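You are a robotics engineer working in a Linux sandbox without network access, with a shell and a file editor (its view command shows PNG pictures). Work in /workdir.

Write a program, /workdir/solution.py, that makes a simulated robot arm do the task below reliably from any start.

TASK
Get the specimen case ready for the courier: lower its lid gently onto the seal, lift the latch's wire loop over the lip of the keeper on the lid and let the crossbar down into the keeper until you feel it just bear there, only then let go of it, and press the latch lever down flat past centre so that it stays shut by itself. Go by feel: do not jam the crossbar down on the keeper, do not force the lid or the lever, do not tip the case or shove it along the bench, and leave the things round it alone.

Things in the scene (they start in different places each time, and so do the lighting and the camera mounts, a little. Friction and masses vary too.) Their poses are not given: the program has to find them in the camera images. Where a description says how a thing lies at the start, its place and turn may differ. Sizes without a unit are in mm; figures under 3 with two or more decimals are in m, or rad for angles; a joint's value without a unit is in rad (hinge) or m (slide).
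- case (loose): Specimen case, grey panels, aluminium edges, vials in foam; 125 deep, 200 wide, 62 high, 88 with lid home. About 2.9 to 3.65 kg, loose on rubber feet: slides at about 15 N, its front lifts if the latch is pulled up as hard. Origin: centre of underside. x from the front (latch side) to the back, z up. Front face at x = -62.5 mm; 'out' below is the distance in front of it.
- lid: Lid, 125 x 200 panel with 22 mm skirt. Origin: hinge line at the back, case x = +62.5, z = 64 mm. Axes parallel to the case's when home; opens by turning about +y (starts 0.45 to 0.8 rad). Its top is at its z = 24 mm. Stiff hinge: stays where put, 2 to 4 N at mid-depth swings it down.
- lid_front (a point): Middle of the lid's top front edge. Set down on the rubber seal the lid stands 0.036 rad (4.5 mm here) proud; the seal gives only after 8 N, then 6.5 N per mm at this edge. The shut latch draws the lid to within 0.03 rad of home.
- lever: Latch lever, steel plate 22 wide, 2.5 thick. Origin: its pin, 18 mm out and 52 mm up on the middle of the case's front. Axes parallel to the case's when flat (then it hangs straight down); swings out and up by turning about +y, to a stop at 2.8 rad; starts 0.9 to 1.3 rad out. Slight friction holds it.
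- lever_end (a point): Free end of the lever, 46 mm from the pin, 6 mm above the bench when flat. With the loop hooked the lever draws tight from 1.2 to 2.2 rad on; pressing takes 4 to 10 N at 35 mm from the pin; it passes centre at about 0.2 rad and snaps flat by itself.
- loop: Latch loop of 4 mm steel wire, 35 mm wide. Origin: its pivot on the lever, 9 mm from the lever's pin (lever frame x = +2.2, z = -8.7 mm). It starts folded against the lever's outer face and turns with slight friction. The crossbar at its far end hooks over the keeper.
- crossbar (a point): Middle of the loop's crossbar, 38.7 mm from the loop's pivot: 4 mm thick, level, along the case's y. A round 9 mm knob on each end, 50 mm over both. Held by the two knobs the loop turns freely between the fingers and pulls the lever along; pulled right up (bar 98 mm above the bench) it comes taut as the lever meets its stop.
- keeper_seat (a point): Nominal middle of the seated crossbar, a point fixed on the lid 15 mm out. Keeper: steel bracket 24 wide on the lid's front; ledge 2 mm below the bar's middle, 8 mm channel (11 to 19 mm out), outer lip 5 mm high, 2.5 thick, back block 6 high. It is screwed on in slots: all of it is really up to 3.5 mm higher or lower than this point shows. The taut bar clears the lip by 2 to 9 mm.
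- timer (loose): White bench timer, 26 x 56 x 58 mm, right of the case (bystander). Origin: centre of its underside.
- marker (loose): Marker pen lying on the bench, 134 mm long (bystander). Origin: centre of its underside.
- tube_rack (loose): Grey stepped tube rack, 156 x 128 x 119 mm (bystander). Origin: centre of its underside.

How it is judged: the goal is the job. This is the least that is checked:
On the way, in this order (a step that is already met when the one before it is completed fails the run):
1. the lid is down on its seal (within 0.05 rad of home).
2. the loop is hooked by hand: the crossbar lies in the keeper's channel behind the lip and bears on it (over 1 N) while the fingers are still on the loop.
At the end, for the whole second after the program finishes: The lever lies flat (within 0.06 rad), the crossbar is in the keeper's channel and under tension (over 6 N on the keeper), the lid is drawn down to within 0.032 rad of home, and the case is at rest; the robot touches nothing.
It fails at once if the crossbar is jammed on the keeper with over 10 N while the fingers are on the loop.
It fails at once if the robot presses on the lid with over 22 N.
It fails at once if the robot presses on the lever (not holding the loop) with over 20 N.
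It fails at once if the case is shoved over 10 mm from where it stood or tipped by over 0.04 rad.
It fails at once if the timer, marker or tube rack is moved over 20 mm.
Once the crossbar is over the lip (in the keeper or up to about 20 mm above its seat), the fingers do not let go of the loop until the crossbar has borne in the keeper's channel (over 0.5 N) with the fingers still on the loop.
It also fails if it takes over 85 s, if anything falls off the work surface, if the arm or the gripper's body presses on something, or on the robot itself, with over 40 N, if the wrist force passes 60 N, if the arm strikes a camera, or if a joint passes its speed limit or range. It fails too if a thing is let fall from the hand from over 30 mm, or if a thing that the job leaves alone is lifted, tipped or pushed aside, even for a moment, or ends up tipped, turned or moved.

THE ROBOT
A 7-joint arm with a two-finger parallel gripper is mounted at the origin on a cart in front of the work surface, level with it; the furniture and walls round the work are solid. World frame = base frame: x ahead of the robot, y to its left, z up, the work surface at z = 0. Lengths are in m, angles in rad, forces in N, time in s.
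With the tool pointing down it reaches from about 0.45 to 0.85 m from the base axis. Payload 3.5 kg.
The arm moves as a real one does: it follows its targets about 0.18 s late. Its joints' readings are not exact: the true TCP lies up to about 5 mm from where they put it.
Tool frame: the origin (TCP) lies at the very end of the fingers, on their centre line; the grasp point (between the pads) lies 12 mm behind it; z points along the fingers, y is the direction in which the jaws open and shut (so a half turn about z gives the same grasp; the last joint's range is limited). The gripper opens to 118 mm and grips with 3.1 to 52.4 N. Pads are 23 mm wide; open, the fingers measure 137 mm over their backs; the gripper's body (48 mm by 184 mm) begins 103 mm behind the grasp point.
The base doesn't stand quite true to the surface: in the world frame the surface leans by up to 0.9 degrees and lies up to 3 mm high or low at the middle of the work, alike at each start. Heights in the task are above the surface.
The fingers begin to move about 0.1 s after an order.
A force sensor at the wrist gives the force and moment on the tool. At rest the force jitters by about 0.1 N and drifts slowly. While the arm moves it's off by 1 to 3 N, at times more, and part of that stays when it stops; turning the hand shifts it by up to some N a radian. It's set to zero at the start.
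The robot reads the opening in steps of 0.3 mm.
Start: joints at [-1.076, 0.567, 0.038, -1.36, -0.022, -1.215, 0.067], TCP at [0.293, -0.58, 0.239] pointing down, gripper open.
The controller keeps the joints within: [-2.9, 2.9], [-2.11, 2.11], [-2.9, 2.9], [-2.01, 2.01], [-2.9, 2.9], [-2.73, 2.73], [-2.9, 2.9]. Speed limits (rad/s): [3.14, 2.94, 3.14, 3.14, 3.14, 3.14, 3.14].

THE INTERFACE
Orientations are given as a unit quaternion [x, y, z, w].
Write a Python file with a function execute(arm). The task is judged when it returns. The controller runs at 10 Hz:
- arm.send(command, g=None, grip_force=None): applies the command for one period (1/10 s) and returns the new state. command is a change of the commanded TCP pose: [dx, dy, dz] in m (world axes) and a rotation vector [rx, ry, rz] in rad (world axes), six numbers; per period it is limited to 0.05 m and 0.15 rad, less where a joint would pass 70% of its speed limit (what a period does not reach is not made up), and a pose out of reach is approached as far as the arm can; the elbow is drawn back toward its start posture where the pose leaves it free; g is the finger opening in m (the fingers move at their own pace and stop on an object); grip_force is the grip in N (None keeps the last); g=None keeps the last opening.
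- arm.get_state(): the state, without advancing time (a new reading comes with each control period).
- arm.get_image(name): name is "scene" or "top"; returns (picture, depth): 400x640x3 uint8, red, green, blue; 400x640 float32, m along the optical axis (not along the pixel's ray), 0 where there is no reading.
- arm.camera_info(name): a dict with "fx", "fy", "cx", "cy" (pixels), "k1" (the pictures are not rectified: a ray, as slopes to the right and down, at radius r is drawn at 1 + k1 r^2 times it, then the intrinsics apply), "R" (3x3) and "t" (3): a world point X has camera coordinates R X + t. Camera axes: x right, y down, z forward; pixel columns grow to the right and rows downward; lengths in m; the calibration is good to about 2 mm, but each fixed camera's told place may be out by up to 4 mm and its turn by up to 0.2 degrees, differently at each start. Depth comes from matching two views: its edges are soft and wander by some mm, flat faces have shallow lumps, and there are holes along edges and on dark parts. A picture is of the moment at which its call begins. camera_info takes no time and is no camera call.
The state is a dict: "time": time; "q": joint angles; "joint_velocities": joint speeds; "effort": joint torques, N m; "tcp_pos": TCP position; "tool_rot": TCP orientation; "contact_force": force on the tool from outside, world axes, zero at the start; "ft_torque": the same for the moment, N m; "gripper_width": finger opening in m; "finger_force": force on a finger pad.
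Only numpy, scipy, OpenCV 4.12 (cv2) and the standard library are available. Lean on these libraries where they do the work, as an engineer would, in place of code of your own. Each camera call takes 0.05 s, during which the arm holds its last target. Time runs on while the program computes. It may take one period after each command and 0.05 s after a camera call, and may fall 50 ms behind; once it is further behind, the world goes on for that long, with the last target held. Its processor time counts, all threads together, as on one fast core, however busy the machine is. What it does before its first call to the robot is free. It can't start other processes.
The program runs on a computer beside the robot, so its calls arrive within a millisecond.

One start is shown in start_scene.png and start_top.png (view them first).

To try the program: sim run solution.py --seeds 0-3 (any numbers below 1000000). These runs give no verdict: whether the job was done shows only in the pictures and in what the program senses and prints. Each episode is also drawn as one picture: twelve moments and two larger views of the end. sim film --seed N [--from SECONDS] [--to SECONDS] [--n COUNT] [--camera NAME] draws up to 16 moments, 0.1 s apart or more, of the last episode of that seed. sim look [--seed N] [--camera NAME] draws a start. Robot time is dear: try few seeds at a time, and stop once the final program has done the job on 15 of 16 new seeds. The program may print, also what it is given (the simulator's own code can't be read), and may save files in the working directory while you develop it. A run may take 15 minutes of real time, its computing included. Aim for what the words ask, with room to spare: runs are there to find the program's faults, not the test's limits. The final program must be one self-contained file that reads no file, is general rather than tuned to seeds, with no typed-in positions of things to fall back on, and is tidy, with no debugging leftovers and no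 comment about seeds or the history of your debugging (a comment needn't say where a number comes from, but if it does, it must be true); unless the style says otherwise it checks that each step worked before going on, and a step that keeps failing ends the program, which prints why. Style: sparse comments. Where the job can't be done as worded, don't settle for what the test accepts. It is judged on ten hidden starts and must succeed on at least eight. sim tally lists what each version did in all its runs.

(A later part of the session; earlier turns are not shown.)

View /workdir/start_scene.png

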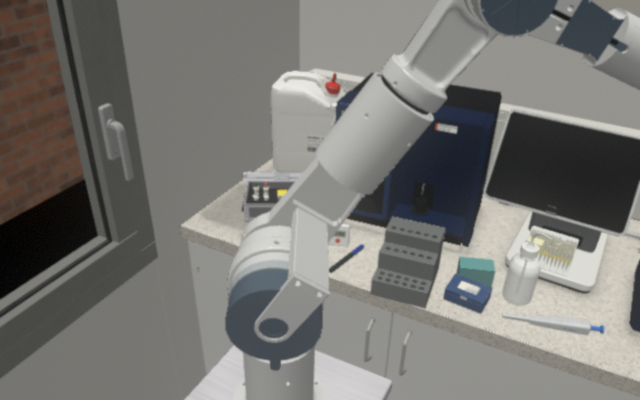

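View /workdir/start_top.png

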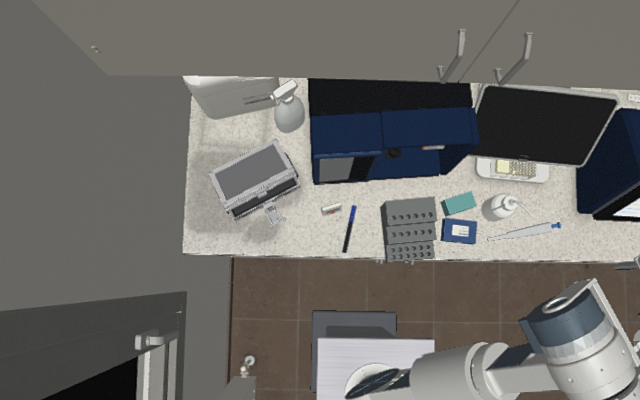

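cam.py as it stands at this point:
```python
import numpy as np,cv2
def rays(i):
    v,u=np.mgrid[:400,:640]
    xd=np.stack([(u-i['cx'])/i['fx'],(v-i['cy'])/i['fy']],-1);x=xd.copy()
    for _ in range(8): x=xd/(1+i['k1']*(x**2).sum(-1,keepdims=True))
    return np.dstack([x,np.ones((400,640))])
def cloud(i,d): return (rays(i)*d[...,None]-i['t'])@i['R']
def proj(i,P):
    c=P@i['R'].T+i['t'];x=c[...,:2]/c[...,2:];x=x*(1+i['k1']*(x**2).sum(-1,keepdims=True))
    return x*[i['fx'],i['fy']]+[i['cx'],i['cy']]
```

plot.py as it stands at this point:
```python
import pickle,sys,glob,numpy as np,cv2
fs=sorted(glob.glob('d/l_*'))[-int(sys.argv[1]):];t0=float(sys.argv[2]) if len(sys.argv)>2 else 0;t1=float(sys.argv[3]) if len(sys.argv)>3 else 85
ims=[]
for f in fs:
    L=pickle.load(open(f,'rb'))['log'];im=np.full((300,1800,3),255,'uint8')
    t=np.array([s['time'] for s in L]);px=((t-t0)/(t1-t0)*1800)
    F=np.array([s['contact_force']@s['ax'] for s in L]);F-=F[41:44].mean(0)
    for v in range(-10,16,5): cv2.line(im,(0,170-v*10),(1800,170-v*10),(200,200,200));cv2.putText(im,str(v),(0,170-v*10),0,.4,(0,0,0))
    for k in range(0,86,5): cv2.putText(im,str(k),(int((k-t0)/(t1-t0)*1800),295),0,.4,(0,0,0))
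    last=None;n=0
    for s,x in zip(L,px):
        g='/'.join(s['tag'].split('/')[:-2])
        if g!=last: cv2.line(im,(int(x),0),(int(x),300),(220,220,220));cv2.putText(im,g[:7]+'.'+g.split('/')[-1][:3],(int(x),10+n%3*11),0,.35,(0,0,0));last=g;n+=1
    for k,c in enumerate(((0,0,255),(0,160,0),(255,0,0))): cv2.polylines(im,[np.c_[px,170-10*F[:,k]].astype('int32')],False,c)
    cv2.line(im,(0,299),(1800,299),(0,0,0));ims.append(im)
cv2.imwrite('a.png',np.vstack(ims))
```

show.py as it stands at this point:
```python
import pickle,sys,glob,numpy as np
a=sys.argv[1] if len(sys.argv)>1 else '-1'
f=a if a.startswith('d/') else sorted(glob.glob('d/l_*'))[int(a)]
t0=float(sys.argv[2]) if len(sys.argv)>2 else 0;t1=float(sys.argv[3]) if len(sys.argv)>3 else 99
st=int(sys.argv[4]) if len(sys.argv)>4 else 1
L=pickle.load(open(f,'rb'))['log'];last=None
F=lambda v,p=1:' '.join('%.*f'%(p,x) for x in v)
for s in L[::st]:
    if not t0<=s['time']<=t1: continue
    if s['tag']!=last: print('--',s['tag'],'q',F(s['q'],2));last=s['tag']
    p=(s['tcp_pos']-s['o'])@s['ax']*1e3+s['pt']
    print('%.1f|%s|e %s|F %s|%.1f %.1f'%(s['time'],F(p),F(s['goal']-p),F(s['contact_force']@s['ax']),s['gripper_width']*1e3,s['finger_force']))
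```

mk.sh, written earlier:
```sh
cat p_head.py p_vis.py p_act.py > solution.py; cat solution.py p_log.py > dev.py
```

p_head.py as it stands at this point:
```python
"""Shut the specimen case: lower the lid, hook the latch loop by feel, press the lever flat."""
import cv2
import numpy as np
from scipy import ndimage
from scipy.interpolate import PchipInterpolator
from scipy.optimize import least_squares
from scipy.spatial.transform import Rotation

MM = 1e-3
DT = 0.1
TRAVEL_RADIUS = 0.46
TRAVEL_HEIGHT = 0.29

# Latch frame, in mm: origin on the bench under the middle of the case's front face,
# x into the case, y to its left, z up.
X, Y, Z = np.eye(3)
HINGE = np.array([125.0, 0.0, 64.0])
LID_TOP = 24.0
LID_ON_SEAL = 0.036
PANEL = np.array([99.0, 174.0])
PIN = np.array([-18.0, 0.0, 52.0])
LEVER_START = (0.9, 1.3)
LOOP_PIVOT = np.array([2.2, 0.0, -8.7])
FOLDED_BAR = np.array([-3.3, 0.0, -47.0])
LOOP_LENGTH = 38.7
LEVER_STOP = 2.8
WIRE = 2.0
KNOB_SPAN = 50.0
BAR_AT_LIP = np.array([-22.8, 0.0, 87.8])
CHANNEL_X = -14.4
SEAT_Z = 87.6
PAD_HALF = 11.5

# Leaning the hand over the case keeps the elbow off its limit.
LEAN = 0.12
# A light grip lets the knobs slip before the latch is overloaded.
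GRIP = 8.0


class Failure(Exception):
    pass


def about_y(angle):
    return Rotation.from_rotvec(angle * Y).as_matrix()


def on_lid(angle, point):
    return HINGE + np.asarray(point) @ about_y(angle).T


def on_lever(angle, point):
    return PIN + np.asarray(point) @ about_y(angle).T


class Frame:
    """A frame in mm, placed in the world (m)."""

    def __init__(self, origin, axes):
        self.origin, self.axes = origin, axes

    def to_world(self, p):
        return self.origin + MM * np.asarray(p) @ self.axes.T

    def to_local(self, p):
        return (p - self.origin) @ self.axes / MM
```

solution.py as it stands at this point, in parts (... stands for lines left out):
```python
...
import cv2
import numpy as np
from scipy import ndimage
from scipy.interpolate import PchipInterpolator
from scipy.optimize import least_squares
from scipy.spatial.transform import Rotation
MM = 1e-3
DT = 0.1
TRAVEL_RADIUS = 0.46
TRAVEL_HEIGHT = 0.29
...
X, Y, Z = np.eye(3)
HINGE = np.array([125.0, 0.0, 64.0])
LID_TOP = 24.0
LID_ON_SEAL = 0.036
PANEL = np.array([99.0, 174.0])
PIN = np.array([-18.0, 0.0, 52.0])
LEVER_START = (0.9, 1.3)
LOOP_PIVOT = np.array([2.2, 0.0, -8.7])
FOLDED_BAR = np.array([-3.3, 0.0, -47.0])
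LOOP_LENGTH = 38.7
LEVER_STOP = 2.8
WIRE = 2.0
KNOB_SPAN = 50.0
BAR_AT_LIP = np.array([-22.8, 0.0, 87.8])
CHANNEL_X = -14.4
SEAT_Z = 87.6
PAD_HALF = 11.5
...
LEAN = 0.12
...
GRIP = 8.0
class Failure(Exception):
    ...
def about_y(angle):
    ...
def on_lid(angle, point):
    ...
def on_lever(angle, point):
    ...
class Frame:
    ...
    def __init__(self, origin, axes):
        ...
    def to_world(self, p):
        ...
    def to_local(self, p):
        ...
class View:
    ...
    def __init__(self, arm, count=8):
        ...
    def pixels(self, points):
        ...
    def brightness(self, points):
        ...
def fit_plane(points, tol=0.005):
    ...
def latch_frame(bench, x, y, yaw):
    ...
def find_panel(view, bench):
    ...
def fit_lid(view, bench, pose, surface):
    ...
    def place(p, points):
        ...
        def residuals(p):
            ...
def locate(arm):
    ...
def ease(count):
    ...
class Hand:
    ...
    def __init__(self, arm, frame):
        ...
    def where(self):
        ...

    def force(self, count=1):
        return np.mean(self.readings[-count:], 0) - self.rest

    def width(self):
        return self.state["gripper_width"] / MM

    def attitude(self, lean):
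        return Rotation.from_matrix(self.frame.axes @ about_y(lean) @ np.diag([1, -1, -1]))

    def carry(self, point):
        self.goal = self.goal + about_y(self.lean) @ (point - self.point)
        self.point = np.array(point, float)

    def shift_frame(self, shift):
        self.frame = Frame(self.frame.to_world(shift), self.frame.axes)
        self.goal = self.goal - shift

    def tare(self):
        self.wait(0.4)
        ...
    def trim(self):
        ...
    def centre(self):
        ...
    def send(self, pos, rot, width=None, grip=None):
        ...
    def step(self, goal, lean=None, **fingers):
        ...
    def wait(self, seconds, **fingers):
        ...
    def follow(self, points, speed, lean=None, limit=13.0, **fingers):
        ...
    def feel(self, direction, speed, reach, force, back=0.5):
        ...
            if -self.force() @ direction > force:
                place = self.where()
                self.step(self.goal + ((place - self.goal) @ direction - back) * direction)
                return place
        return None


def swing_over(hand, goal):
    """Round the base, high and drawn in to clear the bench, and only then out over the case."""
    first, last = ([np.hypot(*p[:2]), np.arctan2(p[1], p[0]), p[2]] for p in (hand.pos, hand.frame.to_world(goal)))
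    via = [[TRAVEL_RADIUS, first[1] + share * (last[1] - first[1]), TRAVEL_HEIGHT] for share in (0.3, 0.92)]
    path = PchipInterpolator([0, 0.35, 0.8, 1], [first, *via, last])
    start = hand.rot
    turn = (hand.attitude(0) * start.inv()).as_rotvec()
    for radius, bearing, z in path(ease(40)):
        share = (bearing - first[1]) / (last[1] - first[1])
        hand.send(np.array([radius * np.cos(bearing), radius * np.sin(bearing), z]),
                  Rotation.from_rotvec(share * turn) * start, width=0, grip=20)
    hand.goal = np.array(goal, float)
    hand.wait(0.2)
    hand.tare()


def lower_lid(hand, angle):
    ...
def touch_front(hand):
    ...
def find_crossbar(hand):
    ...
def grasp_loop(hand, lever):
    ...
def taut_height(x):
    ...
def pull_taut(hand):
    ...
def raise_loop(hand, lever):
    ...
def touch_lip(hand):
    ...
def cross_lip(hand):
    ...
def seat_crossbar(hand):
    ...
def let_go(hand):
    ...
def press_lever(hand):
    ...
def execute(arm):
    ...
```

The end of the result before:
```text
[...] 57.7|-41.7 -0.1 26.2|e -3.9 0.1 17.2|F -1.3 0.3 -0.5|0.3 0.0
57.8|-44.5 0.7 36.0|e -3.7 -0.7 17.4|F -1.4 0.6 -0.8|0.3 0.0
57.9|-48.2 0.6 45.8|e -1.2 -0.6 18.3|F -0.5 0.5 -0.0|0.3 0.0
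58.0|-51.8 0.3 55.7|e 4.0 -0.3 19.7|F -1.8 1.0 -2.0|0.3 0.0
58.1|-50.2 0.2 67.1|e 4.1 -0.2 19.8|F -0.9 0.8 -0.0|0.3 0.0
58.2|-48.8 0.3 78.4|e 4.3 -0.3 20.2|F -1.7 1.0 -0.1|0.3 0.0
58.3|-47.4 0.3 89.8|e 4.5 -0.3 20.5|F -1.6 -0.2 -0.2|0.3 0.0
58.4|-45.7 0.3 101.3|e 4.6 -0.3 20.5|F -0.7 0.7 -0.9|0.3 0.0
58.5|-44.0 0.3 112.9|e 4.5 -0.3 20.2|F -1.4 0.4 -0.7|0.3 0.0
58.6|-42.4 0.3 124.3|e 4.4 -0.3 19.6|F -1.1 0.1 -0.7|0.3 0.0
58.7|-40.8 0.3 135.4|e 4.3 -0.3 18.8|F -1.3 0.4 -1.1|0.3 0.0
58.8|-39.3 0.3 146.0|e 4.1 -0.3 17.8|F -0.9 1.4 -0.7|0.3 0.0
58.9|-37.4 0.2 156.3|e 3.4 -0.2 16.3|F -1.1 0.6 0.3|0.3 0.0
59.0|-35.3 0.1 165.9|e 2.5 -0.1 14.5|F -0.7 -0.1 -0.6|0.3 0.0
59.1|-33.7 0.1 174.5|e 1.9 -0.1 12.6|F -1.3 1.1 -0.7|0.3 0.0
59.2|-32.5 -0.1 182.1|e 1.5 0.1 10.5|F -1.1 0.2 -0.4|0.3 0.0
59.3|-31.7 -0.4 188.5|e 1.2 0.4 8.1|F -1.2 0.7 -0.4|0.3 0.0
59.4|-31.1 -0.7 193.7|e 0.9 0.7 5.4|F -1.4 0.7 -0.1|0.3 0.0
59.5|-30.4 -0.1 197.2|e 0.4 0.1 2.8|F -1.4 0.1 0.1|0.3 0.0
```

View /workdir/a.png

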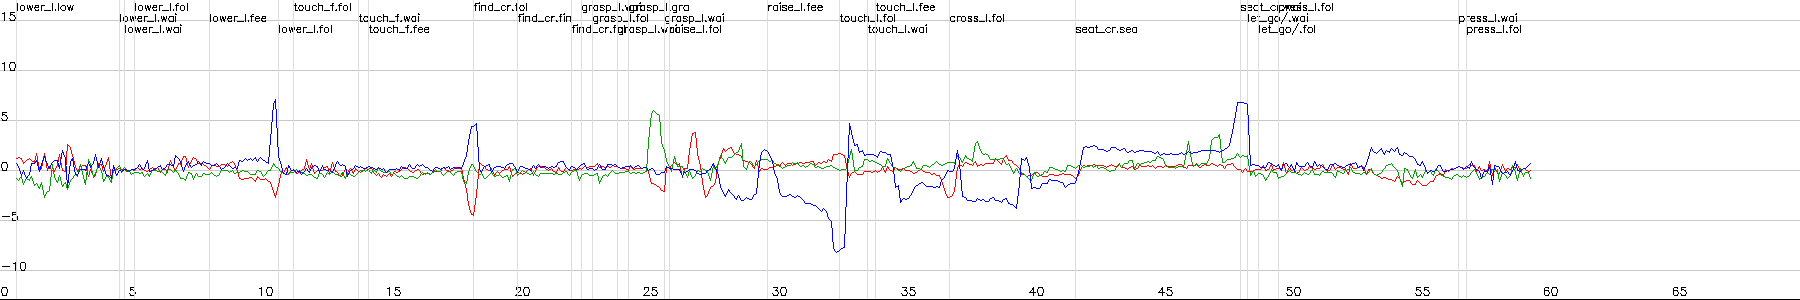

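```bash
cd /workdir; python3 - <<'E'
s=open('p_act.py').read()
a=s.index('def swing_over')
s=s[:a]+'''def cylindrical(p):
    return np.array([np.hypot(*p[:2]), np.arctan2(p[1], p[0]), p[2]])


def travel(hand, waypoints, knots, rot, seconds):
    """Free move round the base through (radius, bearing, z) waypoints, turning the hand with the bearing."""
    first, start = cylindrical(hand.pos), hand.rot
    turn = (rot * start.inv()).as_rotvec()
    for radius, bearing, z in PchipInterpolator([0, *knots], [first, *waypoints])(ease(round(seconds / DT))):
        share = (bearing - first[1]) / (waypoints[-1][1] - first[1])
        hand.send(np.array([radius * np.cos(bearing), radius * np.sin(bearing), z]),
                  Rotation.from_rotvec(share * turn) * start, width=0, grip=20)


def approach(hand, goal):
    """High and drawn in to clear the things on the bench, and only then out over the case."""
    first, last = cylindrical(hand.pos), cylindrical(hand.frame.to_world(goal))
    via = [[TRAVEL_RADIUS, first[1] + share * (last[1] - first[1]), TRAVEL_HEIGHT] for share in (0.3, 0.92)]
    travel(hand, [*via, last], (0.35, 0.8, 1), hand.attitude(0), 4.0)
    hand.goal = np.array(goal, float)
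    hand.wait(0.2)
    hand.tare()


def lower_lid(hand, angle):
    spot = np.array([-100.0, 0, LID_TOP])
    above = angle + 0.15
    approach(hand, on_lid(above, spot) + [PAD_HALF, 0, 25])
    hand.carry(-PAD_HALF * X)
    hand.follow(on_lid(above, spot), 40)
    hand.follow([on_lid(a, spot) for a in np.linspace(above, LID_ON_SEAL + 0.11, 15)], 25)
    place = hand.feel(-Z, 4, 23, 4.5, back=1.5)
    if place is None:
        raise Failure("the lid did not meet its seal")
    error = place[2] - on_lid(LID_ON_SEAL, spot)[2]
    print(f"lid on its seal, {error:+.1f} mm from the height seen")
    hand.shift_frame(error * Z)
    hand.follow(hand.goal + 14 * Z, 25)


def touch_front(hand):
    """Find the lid's top front edge with the sides of the fingers, either side of the keeper."""
    edge = on_lid(LID_ON_SEAL, [-125, 0, LID_TOP])
    hand.carry([PAD_HALF, 0, 15])
    hand.follow([[-18, 0, hand.goal[2]], edge - 16 * X], 40, lean=LEAN, width=80)
    hand.tare()
    place = hand.feel(X, 5, 30, 2.0, back=1.5)
    if place is None:
        raise Failure("the front of the case was not felt")
    print(f"front felt, {place[0] - edge[0]:+.1f} mm from the place seen")
    hand.trim()
    hand.shift_frame((place[0] - edge[0]) * X)


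def find_crossbar(hand):
    """Come down on the crossbar with shut fingertips. It yields, so it ends up right under them."""
    angles = np.linspace(LEVER_START[1] + 0.35, LEVER_START[0] - 0.12, 35)
    tops = np.array([on_lever(a, FOLDED_BAR) + WIRE_RADIUS * Z for a in angles])
    hand.carry(np.zeros(3))
    hand.follow([tops[0, 0], 0, max(hand.goal[2], tops[0, 2] + 12)], 50)
    hand.follow(tops[0], 30, width=0, grip=20)
    for top in tops:
        hand.step(top)
        if hand.state["finger_force"] > 0.05:
            break
    hand.step(hand.where())
    lever = np.interp(-hand.where()[2], -tops[:, 2], angles)
    hand.follow(hand.goal + 8 * Z, 25)
    return lever


def close_on_knobs(hand, lever):
    hand.wait(0.4, width=78)
    hand.carry(BAR_IN_HAND)
    hand.follow(on_lever(lever, FOLDED_BAR), 25)
    hand.tare()
    hand.holding = True
    for width in np.arange(74, 44, -2.5):
        hand.step(hand.goal, width=width, grip=3.1)
    for _ in range(20):
        hand.step(hand.goal, width=40)
        if hand.width() < KNOB_SPAN + 0.5 and abs(hand.force()[1]) < 3:
            break
    hand.wait(0.2, grip=GRIP)
    return hand.has_knobs()


def grasp_loop(hand):
    for _ in range(2):
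        lever = find_crossbar(hand)
        if close_on_knobs(hand, lever):
            print(f"loop held, lever at {lever:.2f} rad")
            return lever
        hand.holding = False
        hand.wait(0.4, width=78)
        hand.follow([hand.goal[0], 0, 90], 50)
    raise Failure("the fingers keep missing the knobs")


def taut_height(x):
    pivot = on_lever(LEVER_STOP, LOOP_PIVOT)
    return pivot[2] + np.sqrt(LOOP_LENGTH ** 2 - (x - pivot[0]) ** 2)


def raise_loop(hand, lever):
    """Spiral in towards the pin, where loop and lever have play, round to the top and up until taut."""
    arm = on_lever(lever, FOLDED_BAR) - PIN
    first = np.arctan2(-arm[0], -arm[2])
    hand.follow([on_lever(a, -np.interp(a - first, (0, 0.65), (np.linalg.norm(arm), 42.0)) * Z)
                 for a in np.linspace(first, 2.82, 16)], 18)
    place = hand.feel(Z, 2.5, 14, 7.5, back=2.0)
    if place is None or not hand.has_knobs():
        raise Failure("the loop did not come taut")
    error = taut_height(place[0]) - place[2]
    print(f"loop taut, crossbar {error:+.1f} mm higher in the fingers than thought")
    hand.correct_point(error * Z)


def touch_lip(hand):
    """The outer face of the lip tells how far out the crossbar is."""
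    for z in LIP_HEIGHTS:
        hand.follow([BAR_AT_LIP_X - 8, 0, z], 7)
        hand.wait(0.3)
        place = hand.feel(X, 3, 13, 2.0, back=1.5)
        if place is not None:
            print(f"lip felt, {place[0] - BAR_AT_LIP_X:+.1f} mm from where it was expected")
            hand.correct_point((BAR_AT_LIP_X - place[0]) * X)
            return
        hand.follow([BAR_AT_LIP_X - 8, 0, z], 10)
    raise Failure("the keeper's lip was not felt")


def cross_lip(hand):
    """A shallow run-up, so that no joint turns back (and sticks) where there is little room."""
    hand.follow([hand.goal - 7 * X, [-35, 0, 93]], 10)
    # The arm strays inwards as it starts down, so stop a little short of the channel's middle.
    hand.follow([[x, 0, taut_height(x) - 0.8] for x in np.linspace(-25, CHANNEL_X - 0.9, 6)], 6, limit=9)


def seat_crossbar(hand):
    """Lower until the force rises above the drag of the lever's friction; true if it bears in the channel."""
    top = hand.where()[2]
    samples, drag = [], 5.0
    while hand.force()[2] < drag + BEARING and hand.goal[2] > SEAT_Z - 7:
        if hand.where()[2] < top - 2:
            samples.append(hand.force()[2])
        if len(samples) > 3:
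            drag = np.median(samples[-10:])
        hand.step(hand.goal - 0.2 * Z)
    hand.step(hand.goal + 0.1 * Z)
    hand.wait(0.3)
    x, _, z = hand.where()
    load = hand.force(3)[2] - drag
    print(f"crossbar stopped {-x:.1f} mm out, {z:.1f} mm up, bearing with {load:.1f} N")
    return load > 1.5 and abs(x - CHANNEL_X) < 2.2 and abs(z - SEAT_Z) < 5.5 and hand.has_knobs()


def hook_loop(hand):
    for _ in range(2):
        touch_lip(hand)
        cross_lip(hand)
        if seat_crossbar(hand):
            hand.holding = False
            hand.wait(0.4, width=72)
            hand.carry(PAD_HALF * X)
            hand.follow(hand.goal + 32 * Z, 35)
            return
        hand.follow([[x, 0, taut_height(x) - 1.5] for x in (CHANNEL_X, -23, -30)], 8)
    raise Failure("the crossbar will not seat in the keeper")


def press_lever(hand):
    """The inner edge of the shut fingertips rides the lever round its pin."""
    spot = np.array([-1.25, 0, -39.0])
    hand.follow([-50, 0, hand.goal[2]], 50, width=0, grip=20)
    hand.follow([-51, 0, 88], 40)
    hand.tare()
    start = len(hand.readings)
    hand.follow([on_lever(a, spot) for a in np.linspace(2.05, 0.9, 12)], 18, lean=0.05, limit=14)
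    hand.follow([on_lever(a, spot) for a in np.linspace(0.85, 0.1, 12)], 12, lean=-0.05, limit=14)
    push = ndimage.uniform_filter1d(np.array(hand.readings[start:]) - hand.rest, 5, axis=0)
    peak = np.linalg.norm(push[:, ::2], axis=1).max()
    hand.feel(X, 2.5, 2.5, 2.5)
    angle = (on_lever(0, spot)[0] - hand.where()[0]) / -spot[2]
    print(f"lever pressed with up to {peak:.1f} N to within {angle:.3f} rad of flat")
    hand.follow([hand.goal - 12 * X, [-40, 0, 50], [-35, 0, 230]], 90, lean=0)
    if peak < 1.2:
        raise Failure("the lever went down slack: the crossbar is not in the keeper")
    if angle > 0.1:
        raise Failure("the lever did not go flat")


def check_shut(hand):
    """Swing out of the camera's way and see that lid and lever have stayed down."""
    aside = [TRAVEL_RADIUS, cylindrical(hand.pos)[1] - 0.7, TRAVEL_HEIGHT]
    travel(hand, [aside], (1,), Rotation.from_rotvec(-0.7 * Z) * hand.rot, 2.0)
    view = View(hand.arm, 4)
    p = hand.frame.to_local(view.points[view.valid])
    middle = abs(p[:, 1]) < 12
    lid = np.median(p[middle & (abs(p[:, 0] - 35) < 15), 2])
    ahead = np.median(p[middle & (abs(p[:, 0] + 50) < 10), 2])
    print(lid, ahead)
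    if lid > 105 or ahead > 18:
        raise Failure("the latch has sprung open")


def execute(arm):
    try:
        frame, lid = locate(arm)
        hand = Hand(arm, frame)
        lower_lid(hand, lid)
        touch_front(hand)
        raise_loop(hand, grasp_loop(hand))
        hook_loop(hand)
        press_lever(hand)
        check_shut(hand)
        print("The case is latched.")
    except Failure as failure:
        print("Stopped:", failure)
'''
s=s.replace('''    def attitude(''','''    def has_knobs(self):
        return abs(self.width() - KNOB_SPAN) < 3

    def attitude(''').replace('''    def shift_frame(''','''    def correct_point(self, shift):
        self.carry(self.point + shift @ about_y(self.lean))

    def shift_frame(''')
open('p_act.py','w').write(s)
s=open('p_head.py').read()
s=s.replace("WIRE =","WIRE_RADIUS =").replace("BAR_AT_LIP = np.array([-22.8, 0.0, 87.8])","BAR_AT_LIP_X = -22.8\nLIP_HEIGHTS = (87.5, 86.0)").replace("CHANNEL_X = -14.4","CHANNEL_X = -14.3")
s=s.replace("GRIP = 8.0\n","GRIP = 8.0\n# Off the pads' middle, so that the fingers stay clear of the lid.\nBAR_IN_HAND = np.array([3.0, 0.0, 13.0])\nBEARING = 2.0\n")
open('p_head.py','w').write(s)
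E
cat > fin.py <<'E'
import pickle,sys,glob,numpy as np,cv2
from cam import *
out=[]
for f in sorted(glob.glob('d/l_*'))[-int(sys.argv[1]):]:
    o=pickle.load(open(f,'rb'));s=o['log'][0];col=[]
    for ims,z in((o['top'][:8],45),(o['top'][-4:],70)):
        rgb=np.mean([x[0] for x in ims],0).astype('float32')
        g=np.mgrid[150:-80:-.6,125:-125:-.6];P=np.dstack([g[0],g[1],np.full_like(g[0],z)])/1000@s['ax'].T+s['o']
        uv=proj(o['top_i'],P).astype('float32')
        im=np.clip((cv2.remap(rgb,uv[...,0],uv[...,1],cv2.INTER_CUBIC)-60)*1.3,0,255).astype('uint8')[...,::-1].copy()
        cv2.putText(im,f[-10:-4],(0,15),0,.5,(0,0,255));col.append(im)
    out.append(np.vstack(col))
cv2.imwrite('b.png',np.hstack(out))
E
sh mk.sh; sim run dev.py --seeds 0-2,4; python3 plot.py 4 0 75; python3 fin.py 4
```

View /workdir/a.png

View /workdir/b.png

```text
seed 0: ran (62.79 s, 0.19 s of it while the program computed)
  peaks (forces smoothed over 0.04 s; joint_speed as a share of its limit): {'wrist_N': 11.13, 'joint_speed': 0.24}
  printed:
    lid on its seal, +1.2 mm from the height seen
    front felt, -2.3 mm from the place seen
    loop held, lever at 1.26 rad
    loop taut, crossbar -0.5 mm higher in the fingers than thought
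    lip felt, -0.7 mm from where it was expected
    crossbar stopped 15.0 mm out, 88.4 mm up, bearing with 5.0 N
    lever pressed with up to 4.0 N to within 0.054 rad of flat
    86.17051254625937 -6.510412466607203
    The case is latched.
    d/l_1799215434478.pkl
seed 1: ran (65.59 s, 0.19 s of it while the program computed)
  peaks (forces smoothed over 0.04 s; joint_speed as a share of its limit): {'wrist_N': 10.22, 'joint_speed': 0.23}
  printed:
    lid on its seal, +1.5 mm from the height seen
    front felt, +0.1 mm from the place seen
    loop held, lever at 1.18 rad
    loop taut, crossbar -0.4 mm higher in the fingers than thought
    lip felt, -1.2 mm from where it was expected
    crossbar stopped 15.0 mm out, 86.2 mm up, bearing with 3.9 N
    lever pressed with up to 2.8 N to within 0.050 rad of flat
    88.25167781673105 -2.14908352032554
    The case is latched.
    d/l_1799215436218.pkl
seed 2: ran (42.38 s, 0.08 s of it while the program computed)
  peaks (forces smoothed over 0.04 s; joint_speed as a share of its limit): {'wrist_N': 10.98, 'joint_speed': 0.24}
  printed:
    lid on its seal, -1.8 mm from the height seen
    front felt, -2.4 mm from the place seen
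    loop held, lever at 1.23 rad
    loop taut, crossbar -0.7 mm higher in the fingers than thought
    lip felt, -0.2 mm from where it was expected
    Stopped: unexpected force at [-26.   0.  99.] mm
    d/l_1799215416602.pkl
seed 4: ran (66.81 s, 0.11 s of it while the program computed)
  peaks (forces smoothed over 0.04 s; joint_speed as a share of its limit): {'wrist_N': 9.24, 'joint_speed': 0.23}
  printed:
    lid on its seal, +3.2 mm from the height seen
    front felt, +2.2 mm from the place seen
    loop held, lever at 1.15 rad
    loop taut, crossbar -0.4 mm higher in the fingers than thought
    lip felt, -0.7 mm from where it was expected
    crossbar stopped 14.9 mm out, 85.1 mm up, bearing with 4.1 N
    lever pressed with up to 1.9 N to within 0.041 rad of flat
    87.73175469747909 -2.765037218332954
    The case is latched.
    d/l_1799215437635.pkl
seed 0 drawn, picture: /workdir/pics/film_18_0.png
seed 1 drawn, picture: /workdir/pics/film_18_1.png
seed 2 drawn, picture: /workdir/pics/film_18_2.png
seed 4 drawn, picture: /workdir/pics/film_18_4.png
4 run
```

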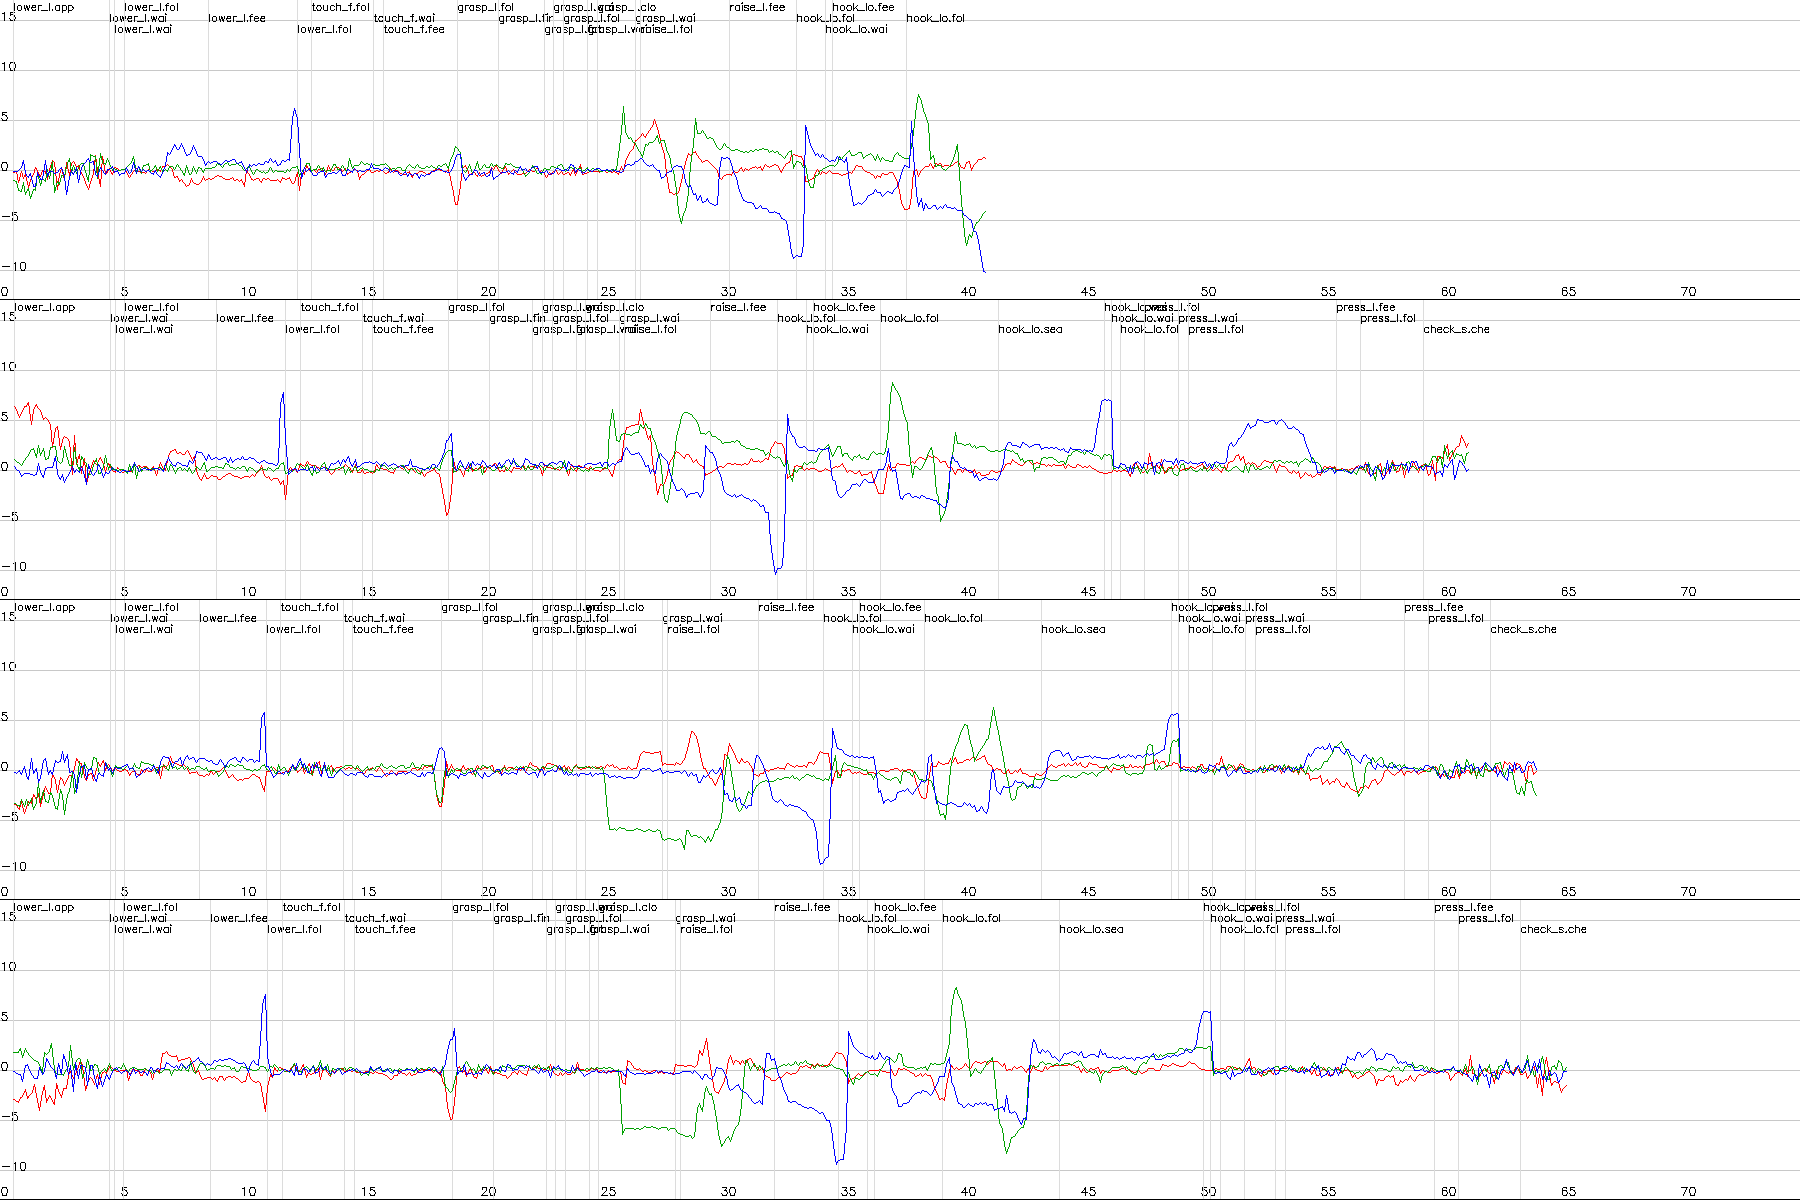

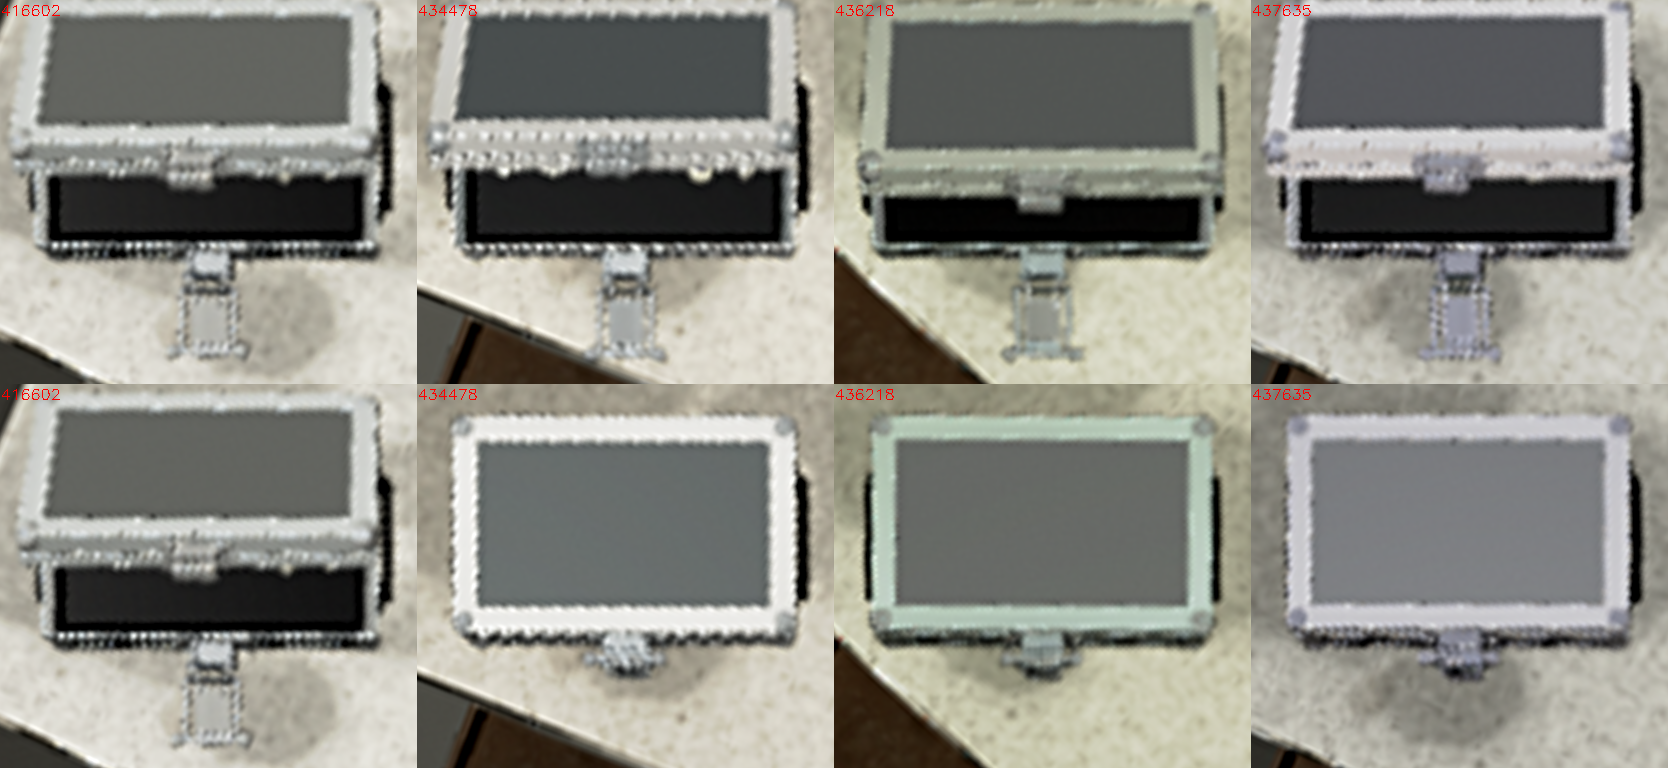

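```bash
cd /workdir; python3 show.py d/l_1799215416602.pkl 37.5 42; python3 show.py d/l_1799215436218.pkl 24.5 31 2;python3 show.py d/l_1799215434478.pkl 50.5 56.6 2; python3 - <<'E'
import pickle,numpy as np
np.set_printoptions(linewidth=200,suppress=True,precision=2)
for f,a,b in(('d/l_1799215416602.pkl',37,42),('d/l_1799215436218.pkl',24.5,29)):
    L=[s for s in pickle.load(open(f,'rb'))['log'] if a<s['time']<b]
    for s in L[::2]: print('%.1f'%s['time'],(s['q']-L[0]['q'])*1e3,s['effort'][:4],s['cmd'][:3]@s['ax']*1e3)
E
```

```text
-- hook_loop/touch_lip/feel/step/send q 0.70 0.66 0.01 -1.66 0.05 -0.94 0.26
37.6|-23.0 -0.1 87.4|e 1.2 0.1 0.1|F -2.9 2.4 -0.2|48.9 8.0
37.7|-23.0 -0.1 87.4|e -1.6 0.1 0.1|F -3.6 2.3 0.6|48.9 8.0
-- hook_loop/cross_lip/follow/step/send q 0.70 0.66 0.01 -1.66 0.05 -0.94 0.26
37.8|-22.7 -0.1 87.4|e -1.7 0.1 0.1|F -3.6 2.3 0.5|48.9 8.0
37.9|-22.8 -0.1 87.4|e -2.3 0.1 0.1|F -3.5 2.2 0.4|48.9 8.0
38.0|-22.9 -0.2 87.1|e -3.0 0.2 0.4|F -2.2 3.4 5.0|48.9 8.0
38.1|-23.4 -0.3 86.4|e -3.6 0.3 1.1|F 0.2 4.8 1.6|48.9 8.0
38.2|-24.5 -0.6 86.6|e -3.8 0.6 0.9|F 0.4 7.6 -2.2|48.9 8.0
38.3|-25.7 -0.7 86.7|e -4.0 0.7 0.8|F -0.3 8.7 -3.5|48.9 8.0
38.4|-27.0 -0.7 86.7|e -4.1 0.7 0.8|F 0.3 7.9 -2.7|48.9 8.0
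38.5|-28.4 -0.6 86.7|e -3.6 0.6 1.8|F 0.4 7.1 -3.9|48.9 8.0
38.6|-29.7 -0.6 87.2|e -3.1 0.6 2.5|F 0.6 6.5 -3.2|48.9 8.0
38.7|-30.5 -0.5 88.0|e -3.0 0.5 2.7|F 0.6 5.6 -3.7|48.9 8.0
38.8|-31.3 -0.3 89.2|e -2.8 0.3 2.5|F 1.0 2.2 -3.7|48.9 8.0
38.9|-31.9 -0.2 90.4|e -2.6 0.2 2.0|F 0.5 2.6 -3.4|48.9 8.0
39.0|-32.3 -0.1 91.5|e -2.5 0.1 1.4|F 1.0 1.4 -3.4|48.9 8.0
39.1|-33.2 -0.1 92.2|e -1.8 0.1 0.8|F 0.8 1.5 -3.8|48.9 8.0
39.2|-33.9 -0.0 92.7|e -1.0 0.0 0.3|F 0.9 1.6 -3.5|48.9 8.0
39.3|-34.3 -0.1 92.9|e -0.5 0.1 0.2|F 0.7 1.2 -3.7|48.9 8.0
39.4|-34.6 -0.0 92.9|e -0.0 0.0 0.2|F 0.8 1.1 -3.3|48.9 8.0
39.5|-34.8 -0.0 92.9|e 0.5 0.0 0.4|F 0.7 1.2 -3.6|48.9 8.0
39.6|-35.0 -0.1 93.0|e 1.1 0.1 0.5|F 0.7 1.4 -3.6|48.9 8.0
39.7|-35.3 -0.1 93.0|e 1.8 0.1 0.6|F 0.8 2.0 -3.7|48.9 8.0
39.8|-35.6 -0.1 93.0|e 2.6 0.1 0.8|F 1.0 2.6 -3.6|48.9 8.0
39.9|-35.9 -0.2 93.1|e 3.5 0.2 1.0|F 1.1 3.7 -3.8|48.9 8.0
40.0|-35.0 -0.0 93.8|e 3.1 0.0 0.6|F 0.9 0.7 -3.9|48.9 8.0
40.1|-33.9 0.3 94.6|e 2.6 -0.3 0.0|F 0.6 -2.0 -3.9|48.9 8.0
40.2|-32.9 0.5 95.3|e 2.4 -0.5 -0.4|F 0.5 -5.2 -4.4|48.9 8.0
40.3|-32.3 0.7 95.9|e 2.5 -0.7 -0.7|F 1.0 -6.5 -4.5|48.9 8.0
40.4|-31.6 0.8 96.5|e 2.5 -0.8 -1.0|F 1.2 -5.3 -4.7|48.9 8.0
40.5|-30.9 0.8 97.1|e 2.6 -0.8 -1.2|F 0.3 -5.6 -4.9|48.9 8.0
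40.6|-29.9 0.7 97.7|e 2.4 -0.7 -1.5|F 0.7 -5.0 -5.9|48.9 8.0
40.7|-29.1 0.6 97.9|e 2.4 -0.6 -1.4|F 1.0 -4.1 -6.1|48.9 8.0
40.8|-28.4 0.6 98.1|e 2.5 -0.6 -1.2|F 1.4 -4.0 -7.0|48.9 8.0
40.9|-27.6 0.5 98.4|e 2.5 -0.5 -1.1|F 1.4 -3.7 -8.7|48.9 8.0
41.0|-26.8 0.5 98.6|e 2.6 -0.5 -1.2|F 1.6 -3.3 -10.0|48.9 8.0
41.1|-26.0 0.4 98.7|e -0.7 0.1 -0.1|F 1.5 -3.0 -10.1|48.9 8.0
-- grasp_loop/close_on_knobs/step/send q 0.69 0.64 -0.07 -1.93 0.06 -0.70 -0.15
24.6|-62.5 0.0 37.1|e -0.2 -0.0 0.0|F 3.8 3.6 -0.2|71.8 0.0
24.8|-62.6 0.0 37.0|e -0.1 -0.0 0.1|F 3.9 3.6 -0.3|67.0 0.0
25.0|-62.6 0.0 37.0|e -0.1 -0.0 0.1|F 3.8 3.5 -0.4|61.9 0.0
25.2|-62.6 -0.1 37.0|e -0.1 0.1 0.1|F 3.7 2.7 -0.3|56.8 0.5
25.4|-62.8 0.3 37.2|e 0.1 -0.3 -0.1|F 3.9 -2.6 -0.7|53.4 3.1
25.6|-62.9 1.4 37.2|e 0.2 -1.4 -0.1|F 3.8 -2.5 -0.5|53.0 3.1
25.8|-62.9 1.8 37.2|e 0.2 -1.8 -0.1|F 3.6 -2.4 -0.6|53.0 3.1
26.0|-62.9 2.0 37.2|e 0.2 -2.0 -0.1|F 3.7 -2.4 -0.8|52.7 3.1
26.2|-62.9 1.9 37.2|e 0.2 -1.9 -0.1|F 3.8 -2.6 -0.8|52.7 3.1
26.4|-63.0 1.9 37.2|e 0.3 -1.9 -0.1|F 3.6 -2.6 -0.8|52.7 3.1
26.6|-63.0 1.9 37.1|e 0.3 -1.9 0.0|F 4.4 -2.5 -0.5|52.3 3.1
26.8|-63.1 1.8 36.9|e 0.4 -1.8 0.2|F 5.3 -2.8 0.2|52.3 3.1
27.0|-63.1 1.8 36.9|e 0.4 -1.8 0.2|F 5.3 -2.5 0.1|52.3 3.1
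27.2|-63.1 1.8 36.9|e 0.4 -1.8 0.2|F 5.2 -2.7 -0.1|52.3 3.1
27.4|-63.1 1.8 36.9|e 0.4 -1.8 0.2|F 5.3 -2.5 0.1|52.3 3.1
-- grasp_loop/close_on_knobs/wait/step/send q 0.69 0.64 -0.07 -1.93 0.06 -0.70 -0.16
27.6|-63.3 1.1 37.0|e 0.6 -1.1 0.1|F 4.0 -3.5 -0.3|48.9 8.0
-- raise_loop/follow/step/send q 0.69 0.64 -0.07 -1.93 0.06 -0.70 -0.16
27.8|-63.3 0.8 37.0|e 0.6 -0.8 0.2|F 4.1 -3.4 -0.2|48.9 8.0
28.0|-63.3 0.8 37.0|e 0.5 -0.8 1.3|F 4.1 -3.5 -0.2|48.9 8.0
28.2|-63.3 0.7 37.0|e 0.3 -0.7 3.3|F 4.3 -3.6 -0.1|48.9 8.0
28.4|-63.3 0.7 37.0|e 0.1 -0.7 6.1|F 4.2 -3.6 -0.4|48.9 8.0
28.6|-63.8 0.7 39.3|e 0.6 -0.7 7.4|F 5.3 -2.7 -0.3|48.9 8.0
28.8|-64.6 0.7 42.6|e 1.8 -0.7 8.3|F 7.4 -3.2 -0.2|48.9 8.0
29.0|-65.2 0.7 46.4|e 3.4 -0.7 8.9|F 6.8 -3.1 -0.4|48.9 8.0
29.2|-65.0 0.7 50.8|e 4.7 -0.7 9.3|F 5.0 -3.2 -1.2|48.9 8.0
29.4|-64.2 0.8 55.4|e 6.1 -0.8 9.5|F 3.6 -3.8 -0.8|48.9 8.0
29.6|-62.8 0.7 60.1|e 6.8 -0.7 9.7|F 2.7 -3.7 -0.2|48.9 8.0
29.8|-60.6 0.6 64.9|e 7.2 -0.6 9.6|F 2.0 -2.6 -0.4|48.9 8.0
30.0|-57.8 0.5 69.5|e 7.4 -0.5 9.2|F 3.2 -1.7 0.2|48.9 8.0
30.2|-53.1 0.2 75.0|e 6.2 -0.2 7.4|F 5.0 2.5 -2.4|48.9 8.0
30.4|-47.2 -0.1 81.5|e 3.8 0.1 3.9|F 6.2 4.4 -3.1|48.9 8.0
30.6|-43.0 0.1 85.3|e 3.0 -0.1 2.4|F 5.2 1.1 -2.7|48.9 8.0
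30.8|-39.4 0.3 88.1|e 2.5 -0.3 1.4|F 4.2 -0.8 -2.8|48.9 8.0
-- press_lever/follow/step/send q 0.74 0.55 -0.04 -1.88 0.08 -0.82 0.27
50.6|-51.6 -0.1 75.0|e -0.4 0.1 -3.8|F -6.2 -0.3 0.5|0.3 0.0
50.8|-52.3 -0.1 70.5|e -1.8 0.1 -3.7|F -6.3 -0.4 0.5|0.3 0.0
51.0|-54.2 -0.1 66.0|e -1.5 0.1 -4.2|F -5.8 -0.8 0.5|0.3 0.0
51.2|-55.4 -0.1 61.1|e -1.3 0.1 -4.5|F -5.5 -1.2 2.2|0.3 0.8
51.4|-56.2 -0.1 55.9|e -0.8 0.1 -4.5|F -5.3 -0.7 2.2|0.3 1.1
51.6|-56.4 -0.1 50.7|e -0.1 0.1 -4.3|F -4.7 -0.8 3.0|0.3 1.3
51.8|-56.1 -0.1 45.7|e 0.5 0.1 -4.0|F -5.0 -1.3 3.5|0.3 1.6
52.0|-55.1 -0.1 41.1|e 0.9 0.1 -3.5|F -5.5 -1.2 4.5|0.3 1.8
52.2|-53.7 -0.1 37.1|e 1.0 0.1 -2.9|F -5.5 -0.4 4.2|0.3 1.9
52.4|-52.2 -0.1 33.8|e 1.0 0.1 -2.3|F -6.0 -0.9 4.9|0.3 1.8
52.6|-50.8 -0.1 31.4|e 0.8 0.1 -1.6|F -5.5 -0.8 4.8|0.3 1.8
52.8|-49.8 -0.1 29.7|e 0.4 0.1 -0.8|F -5.5 -0.7 4.6|0.3 1.7
53.0|-49.2 -0.1 28.9|e -0.0 0.1 -0.3|F -5.5 -0.3 4.7|0.3 1.7
53.2|-48.9 -0.2 28.6|e 0.2 0.2 -0.7|F -6.5 -0.2 4.3|0.3 1.7
53.4|-48.3 -0.1 27.7|e 0.7 0.1 -1.2|F -5.9 -0.2 4.9|0.3 1.6
53.6|-47.1 -0.1 26.3|e 1.2 0.1 -1.5|F -6.1 -0.2 4.3|0.3 1.5
53.8|-45.5 -0.1 24.5|e 1.6 0.1 -1.7|F -6.6 -0.2 4.0|0.3 1.4
54.0|-43.4 -0.1 22.5|e 2.1 0.1 -1.7|F -6.6 -0.2 3.9|0.3 1.3
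54.2|-40.9 -0.1 20.5|e 2.4 0.1 -1.6|F -7.1 -0.2 3.4|0.3 1.1
54.4|-38.0 -0.1 18.6|e 2.5 0.1 -1.4|F -6.5 0.1 2.5|0.3 0.8
54.6|-35.0 -0.1 16.9|e 2.5 0.1 -1.1|F -6.7 -0.2 1.3|0.3 0.6
54.8|-31.9 -0.1 15.6|e 2.3 0.1 -0.9|F -6.8 -0.3 0.6|0.3 0.3
55.0|-28.9 -0.2 14.7|e 1.9 0.2 -0.6|F -6.8 -0.6 -0.4|0.3 0.1
55.2|-26.4 -0.2 14.1|e 1.4 0.2 -0.4|F -5.9 -0.9 -0.4|0.3 0.0
55.4|-24.5 -0.1 13.7|e 0.9 0.1 -0.3|F -5.9 -0.9 -0.0|0.3 0.0
55.6|-23.4 -0.1 13.4|e 0.2 0.1 -0.1|F -5.9 -0.8 -0.5|0.3 0.0
-- press_lever/feel/step/send q 0.80 0.65 -0.10 -1.97 0.11 -0.49 0.25
55.8|-23.1 -0.1 13.3|e 0.4 0.1 0.0|F -6.2 -1.0 -0.3|0.3 0.0
56.0|-23.2 -0.2 13.0|e 1.0 0.2 0.3|F -6.2 -1.1 -0.1|0.3 0.0
56.2|-23.3 -0.2 12.8|e 1.7 0.2 0.5|F -6.3 -1.2 -0.4|0.3 0.0
56.4|-23.4 -0.3 12.5|e 2.3 0.3 0.8|F -6.2 -1.1 -0.3|0.3 0.0
37.1 [0. 0. 0. 0. 0. 0. 0.] [ -9.64 -24.     4.19  17.36] [0.3 0.  0. ]
37.3 [-0.45  0.77  0.47  1.61 -0.83 -0.95  0.  ] [ -9.95 -23.97   3.94  17.43] [ 0.3  -0.01  0.  ]
37.5 [-0.89  1.49  0.84  2.97 -0.82 -2.67 -0.01] [-10.16 -23.79   3.88  18.18] [ 0.3   0.03 -0.  ]
37.7 [-1.27  2.12  1.12  4.11 -0.8  -3.99  0.01] [ -9.5  -26.61   3.68  17.45] [-2.72 -0.    0.  ]
37.9 [-1.27  2.14  1.12  4.1  -0.78 -3.98  0.02] [ -4.7  -45.18   2.07   4.17] [-0.56 -0.   -0.  ]
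38.1 [-1.24  1.47  1.2  -0.59 -0.75  1.92 -0.01] [  1.14 -58.87   0.06   0.49] [-1.09  0.02 -0.  ]
38.3 [-0.84 -3.18  1.37 -8.76 -0.58  7.19  0.39] [  4.84 -57.49  -2.15   0.7 ] [-1.39  0.03 -0.  ]
38.5 [  0.94  -6.69   1.29 -16.11  -0.67  10.61   0.86] [  5.62 -58.6   -3.75   1.07] [-0.89  0.01  1.05]
38.7 [  2.29 -11.28   1.22 -21.04  -0.72  11.13   1.41] [  7.1  -59.16  -6.27   1.07] [-0.71 -0.02  1.05]
38.9 [  4.54 -17.23   0.13 -25.09  -0.83  11.09   1.99] [  8.5  -57.33  -9.38   1.85] [-0.48 -0.06  0.71]
39.1 [  6.87 -21.11  -2.71 -26.97   1.72   9.45   1.99] [  8.46 -56.78  -8.91   1.86] [-0.11 -0.04  0.16]
39.3 [  7.79 -22.31  -3.57 -27.55   2.83   6.9    2.  ] [  8.57 -57.1   -8.88   1.89] [0.13 0.   0.06]
39.5 [  7.88 -22.33  -3.72 -27.54   3.34   5.56   1.98] [  8.17 -56.24  -9.05   3.72] [ 0.29 -0.02  0.13]
39.7 [  7.88 -22.32  -3.7  -27.52   3.53   4.06   1.98] [  6.52 -53.05  -9.05   8.8 ] [ 0.43 -0.01  0.19]
39.9 [  7.91 -22.32  -3.64 -27.52   3.6    2.16   1.97] [  3.45 -47.03  -8.66  18.14] [0.55 0.01 0.24]
40.1 [  7.82 -22.31  -3.84 -21.99   3.4   -1.52   2.01] [ -1.15 -37.61  -7.63  17.92] [ 0.65 -0.03  0.28]
40.3 [  7.75 -22.31  -3.99 -17.28   3.24  -5.1    2.03] [ -5.5  -29.19  -6.4   18.86] [ 0.72 -0.05  0.31]
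40.5 [  7.59 -22.29  -4.37 -13.11   3.27  -8.34   1.95] [ -6.18 -24.15  -4.83  19.12] [0.77 0.07 0.33]
40.7 [  6.35 -21.46  -4.32  -8.42   3.3  -11.29   1.95] [ -6.23 -25.81  -3.79  19.11] [0.81 0.03 0.35]
40.9 [  5.41 -19.79  -4.3   -3.63   3.33 -14.55   1.93] [ -6.54 -26.79  -2.67  19.52] [0.82 0.02 0.35]
41.1 [  4.39 -18.07  -4.26   0.95   3.37 -17.5    1.91] [ -6.67 -29.65  -0.35  19.12] [-2.59  0.51  1.23]
24.5 [0. 0. 0. 0. 0. 0. 0.] [  8.46 -19.86  -9.47  -0.77] [-0.    0.01  0.  ]
24.7 [ 0.17  0.09 -0.16  0.02  0.14  0.02 -0.11] [  8.43 -19.83  -9.48  -0.75] [-0.  0. -0.]
24.9 [ 0.3   0.14 -0.31  0.01  0.29 -0.   -0.21] [  8.45 -19.82  -9.49  -0.69] [ 0.    0.01 -0.  ]
25.1 [ 0.45  0.16 -0.45  0.02  0.44 -0.   -0.3 ] [  8.43 -19.83  -9.48  -0.6 ] [ 0.  0. -0.]
25.3 [ 0.42  0.22 -1.89  0.02  0.33  0.05 -0.32] [  8.73 -19.96  -6.5   -0.44] [ 0.   -0.07  0.  ]
25.5 [ 0.41  0.23 -2.54  0.01  0.28  0.04 -1.72] [  2.03 -18.57  -6.16   0.36] [ 0.   -0.79 -0.  ]
25.7 [ 0.39  0.23 -2.72  0.02  0.28  0.04 -4.13] [ -2.95 -17.31  -6.11   1.25] [ 0.   -0.27 -0.  ]
25.9 [ 0.4   0.23 -2.88  0.01  0.27  0.05 -5.36] [ -4.73 -16.72  -6.11   1.67] [-0.   -0.12  0.  ]
26.1 [ 0.39  0.22 -2.99  0.01  0.27  0.03 -5.95] [ -5.39 -16.41  -6.12   1.88] [0. 0. 0.]
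26.3 [ 0.39  0.23 -3.07  0.02  0.27  0.05 -6.18] [ -5.36 -16.28  -6.11   1.95] [-0.   -0.02 -0.  ]
26.5 [ 0.39  0.22 -3.17  0.01  0.28  0.04 -6.35] [ -5.4  -16.16  -6.13   2.04] [ 0.   -0.02 -0.  ]
26.7 [ 0.39  0.95 -3.19  0.08  0.27  0.12 -6.63] [ -5.33 -19.86  -6.23   2.06] [ 0.    0.05 -0.  ]
26.9 [ 0.4   0.97 -3.2   0.08  0.28  0.13 -6.64] [ -4.91 -19.52  -6.36   2.06] [-0.    0.01 -0.  ]
27.1 [ 0.41  0.96 -3.19  0.08  0.27  0.12 -6.65] [ -4.72 -19.46  -6.48   2.1 ] [ 0.    0.01 -0.  ]
27.3 [ 0.4   0.96 -3.2   0.07  0.27  0.14 -6.64] [ -4.55 -19.41  -6.58   2.1 ] [ 0. -0. -0.]
27.5 [ 0.39  0.96 -3.19  0.08  0.26  0.12 -6.63] [ -4.45 -19.35  -6.69   2.13] [-0.    0.01 -0.  ]
27.7 [ 0.23  0.97 -4.4   0.05  0.22  0.08 -7.14] [ -3.72 -19.33  -4.81   2.12] [ 0.    0.15 -0.  ]
27.9 [ 0.2   0.99 -4.42  0.03  0.22  0.08 -7.13] [ -2.63 -21.27  -4.98   2.11] [-0.04  0.05  0.4 ]
28.1 [ 0.21  0.99 -4.41  0.03  0.22  0.09 -7.13] [ -1.87 -30.32  -5.4    2.43] [-0.09  0.02  0.89]
28.3 [ 0.2   0.98 -4.42  0.04  0.22  0.07 -7.12] [ -1.07 -47.14  -6.14   3.16] [-0.14  0.    1.32]
28.5 [ 0.21 -0.53 -4.43  0.05  0.22 -1.64 -7.13] [ -0.16 -55.16  -7.09   4.82] [ 0.01 -0.    1.7 ]
28.7 [ 0.21 -6.47 -5.2   0.1   0.24 -7.65 -7.16] [  0.81 -52.95  -6.51   8.07] [0.21 0.01 2.  ]
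28.9 [  0.21 -12.92  -5.73   0.47   0.23 -15.26  -7.15] [  1.92 -52.33  -6.54  11.82] [0.41 0.   2.23]
```

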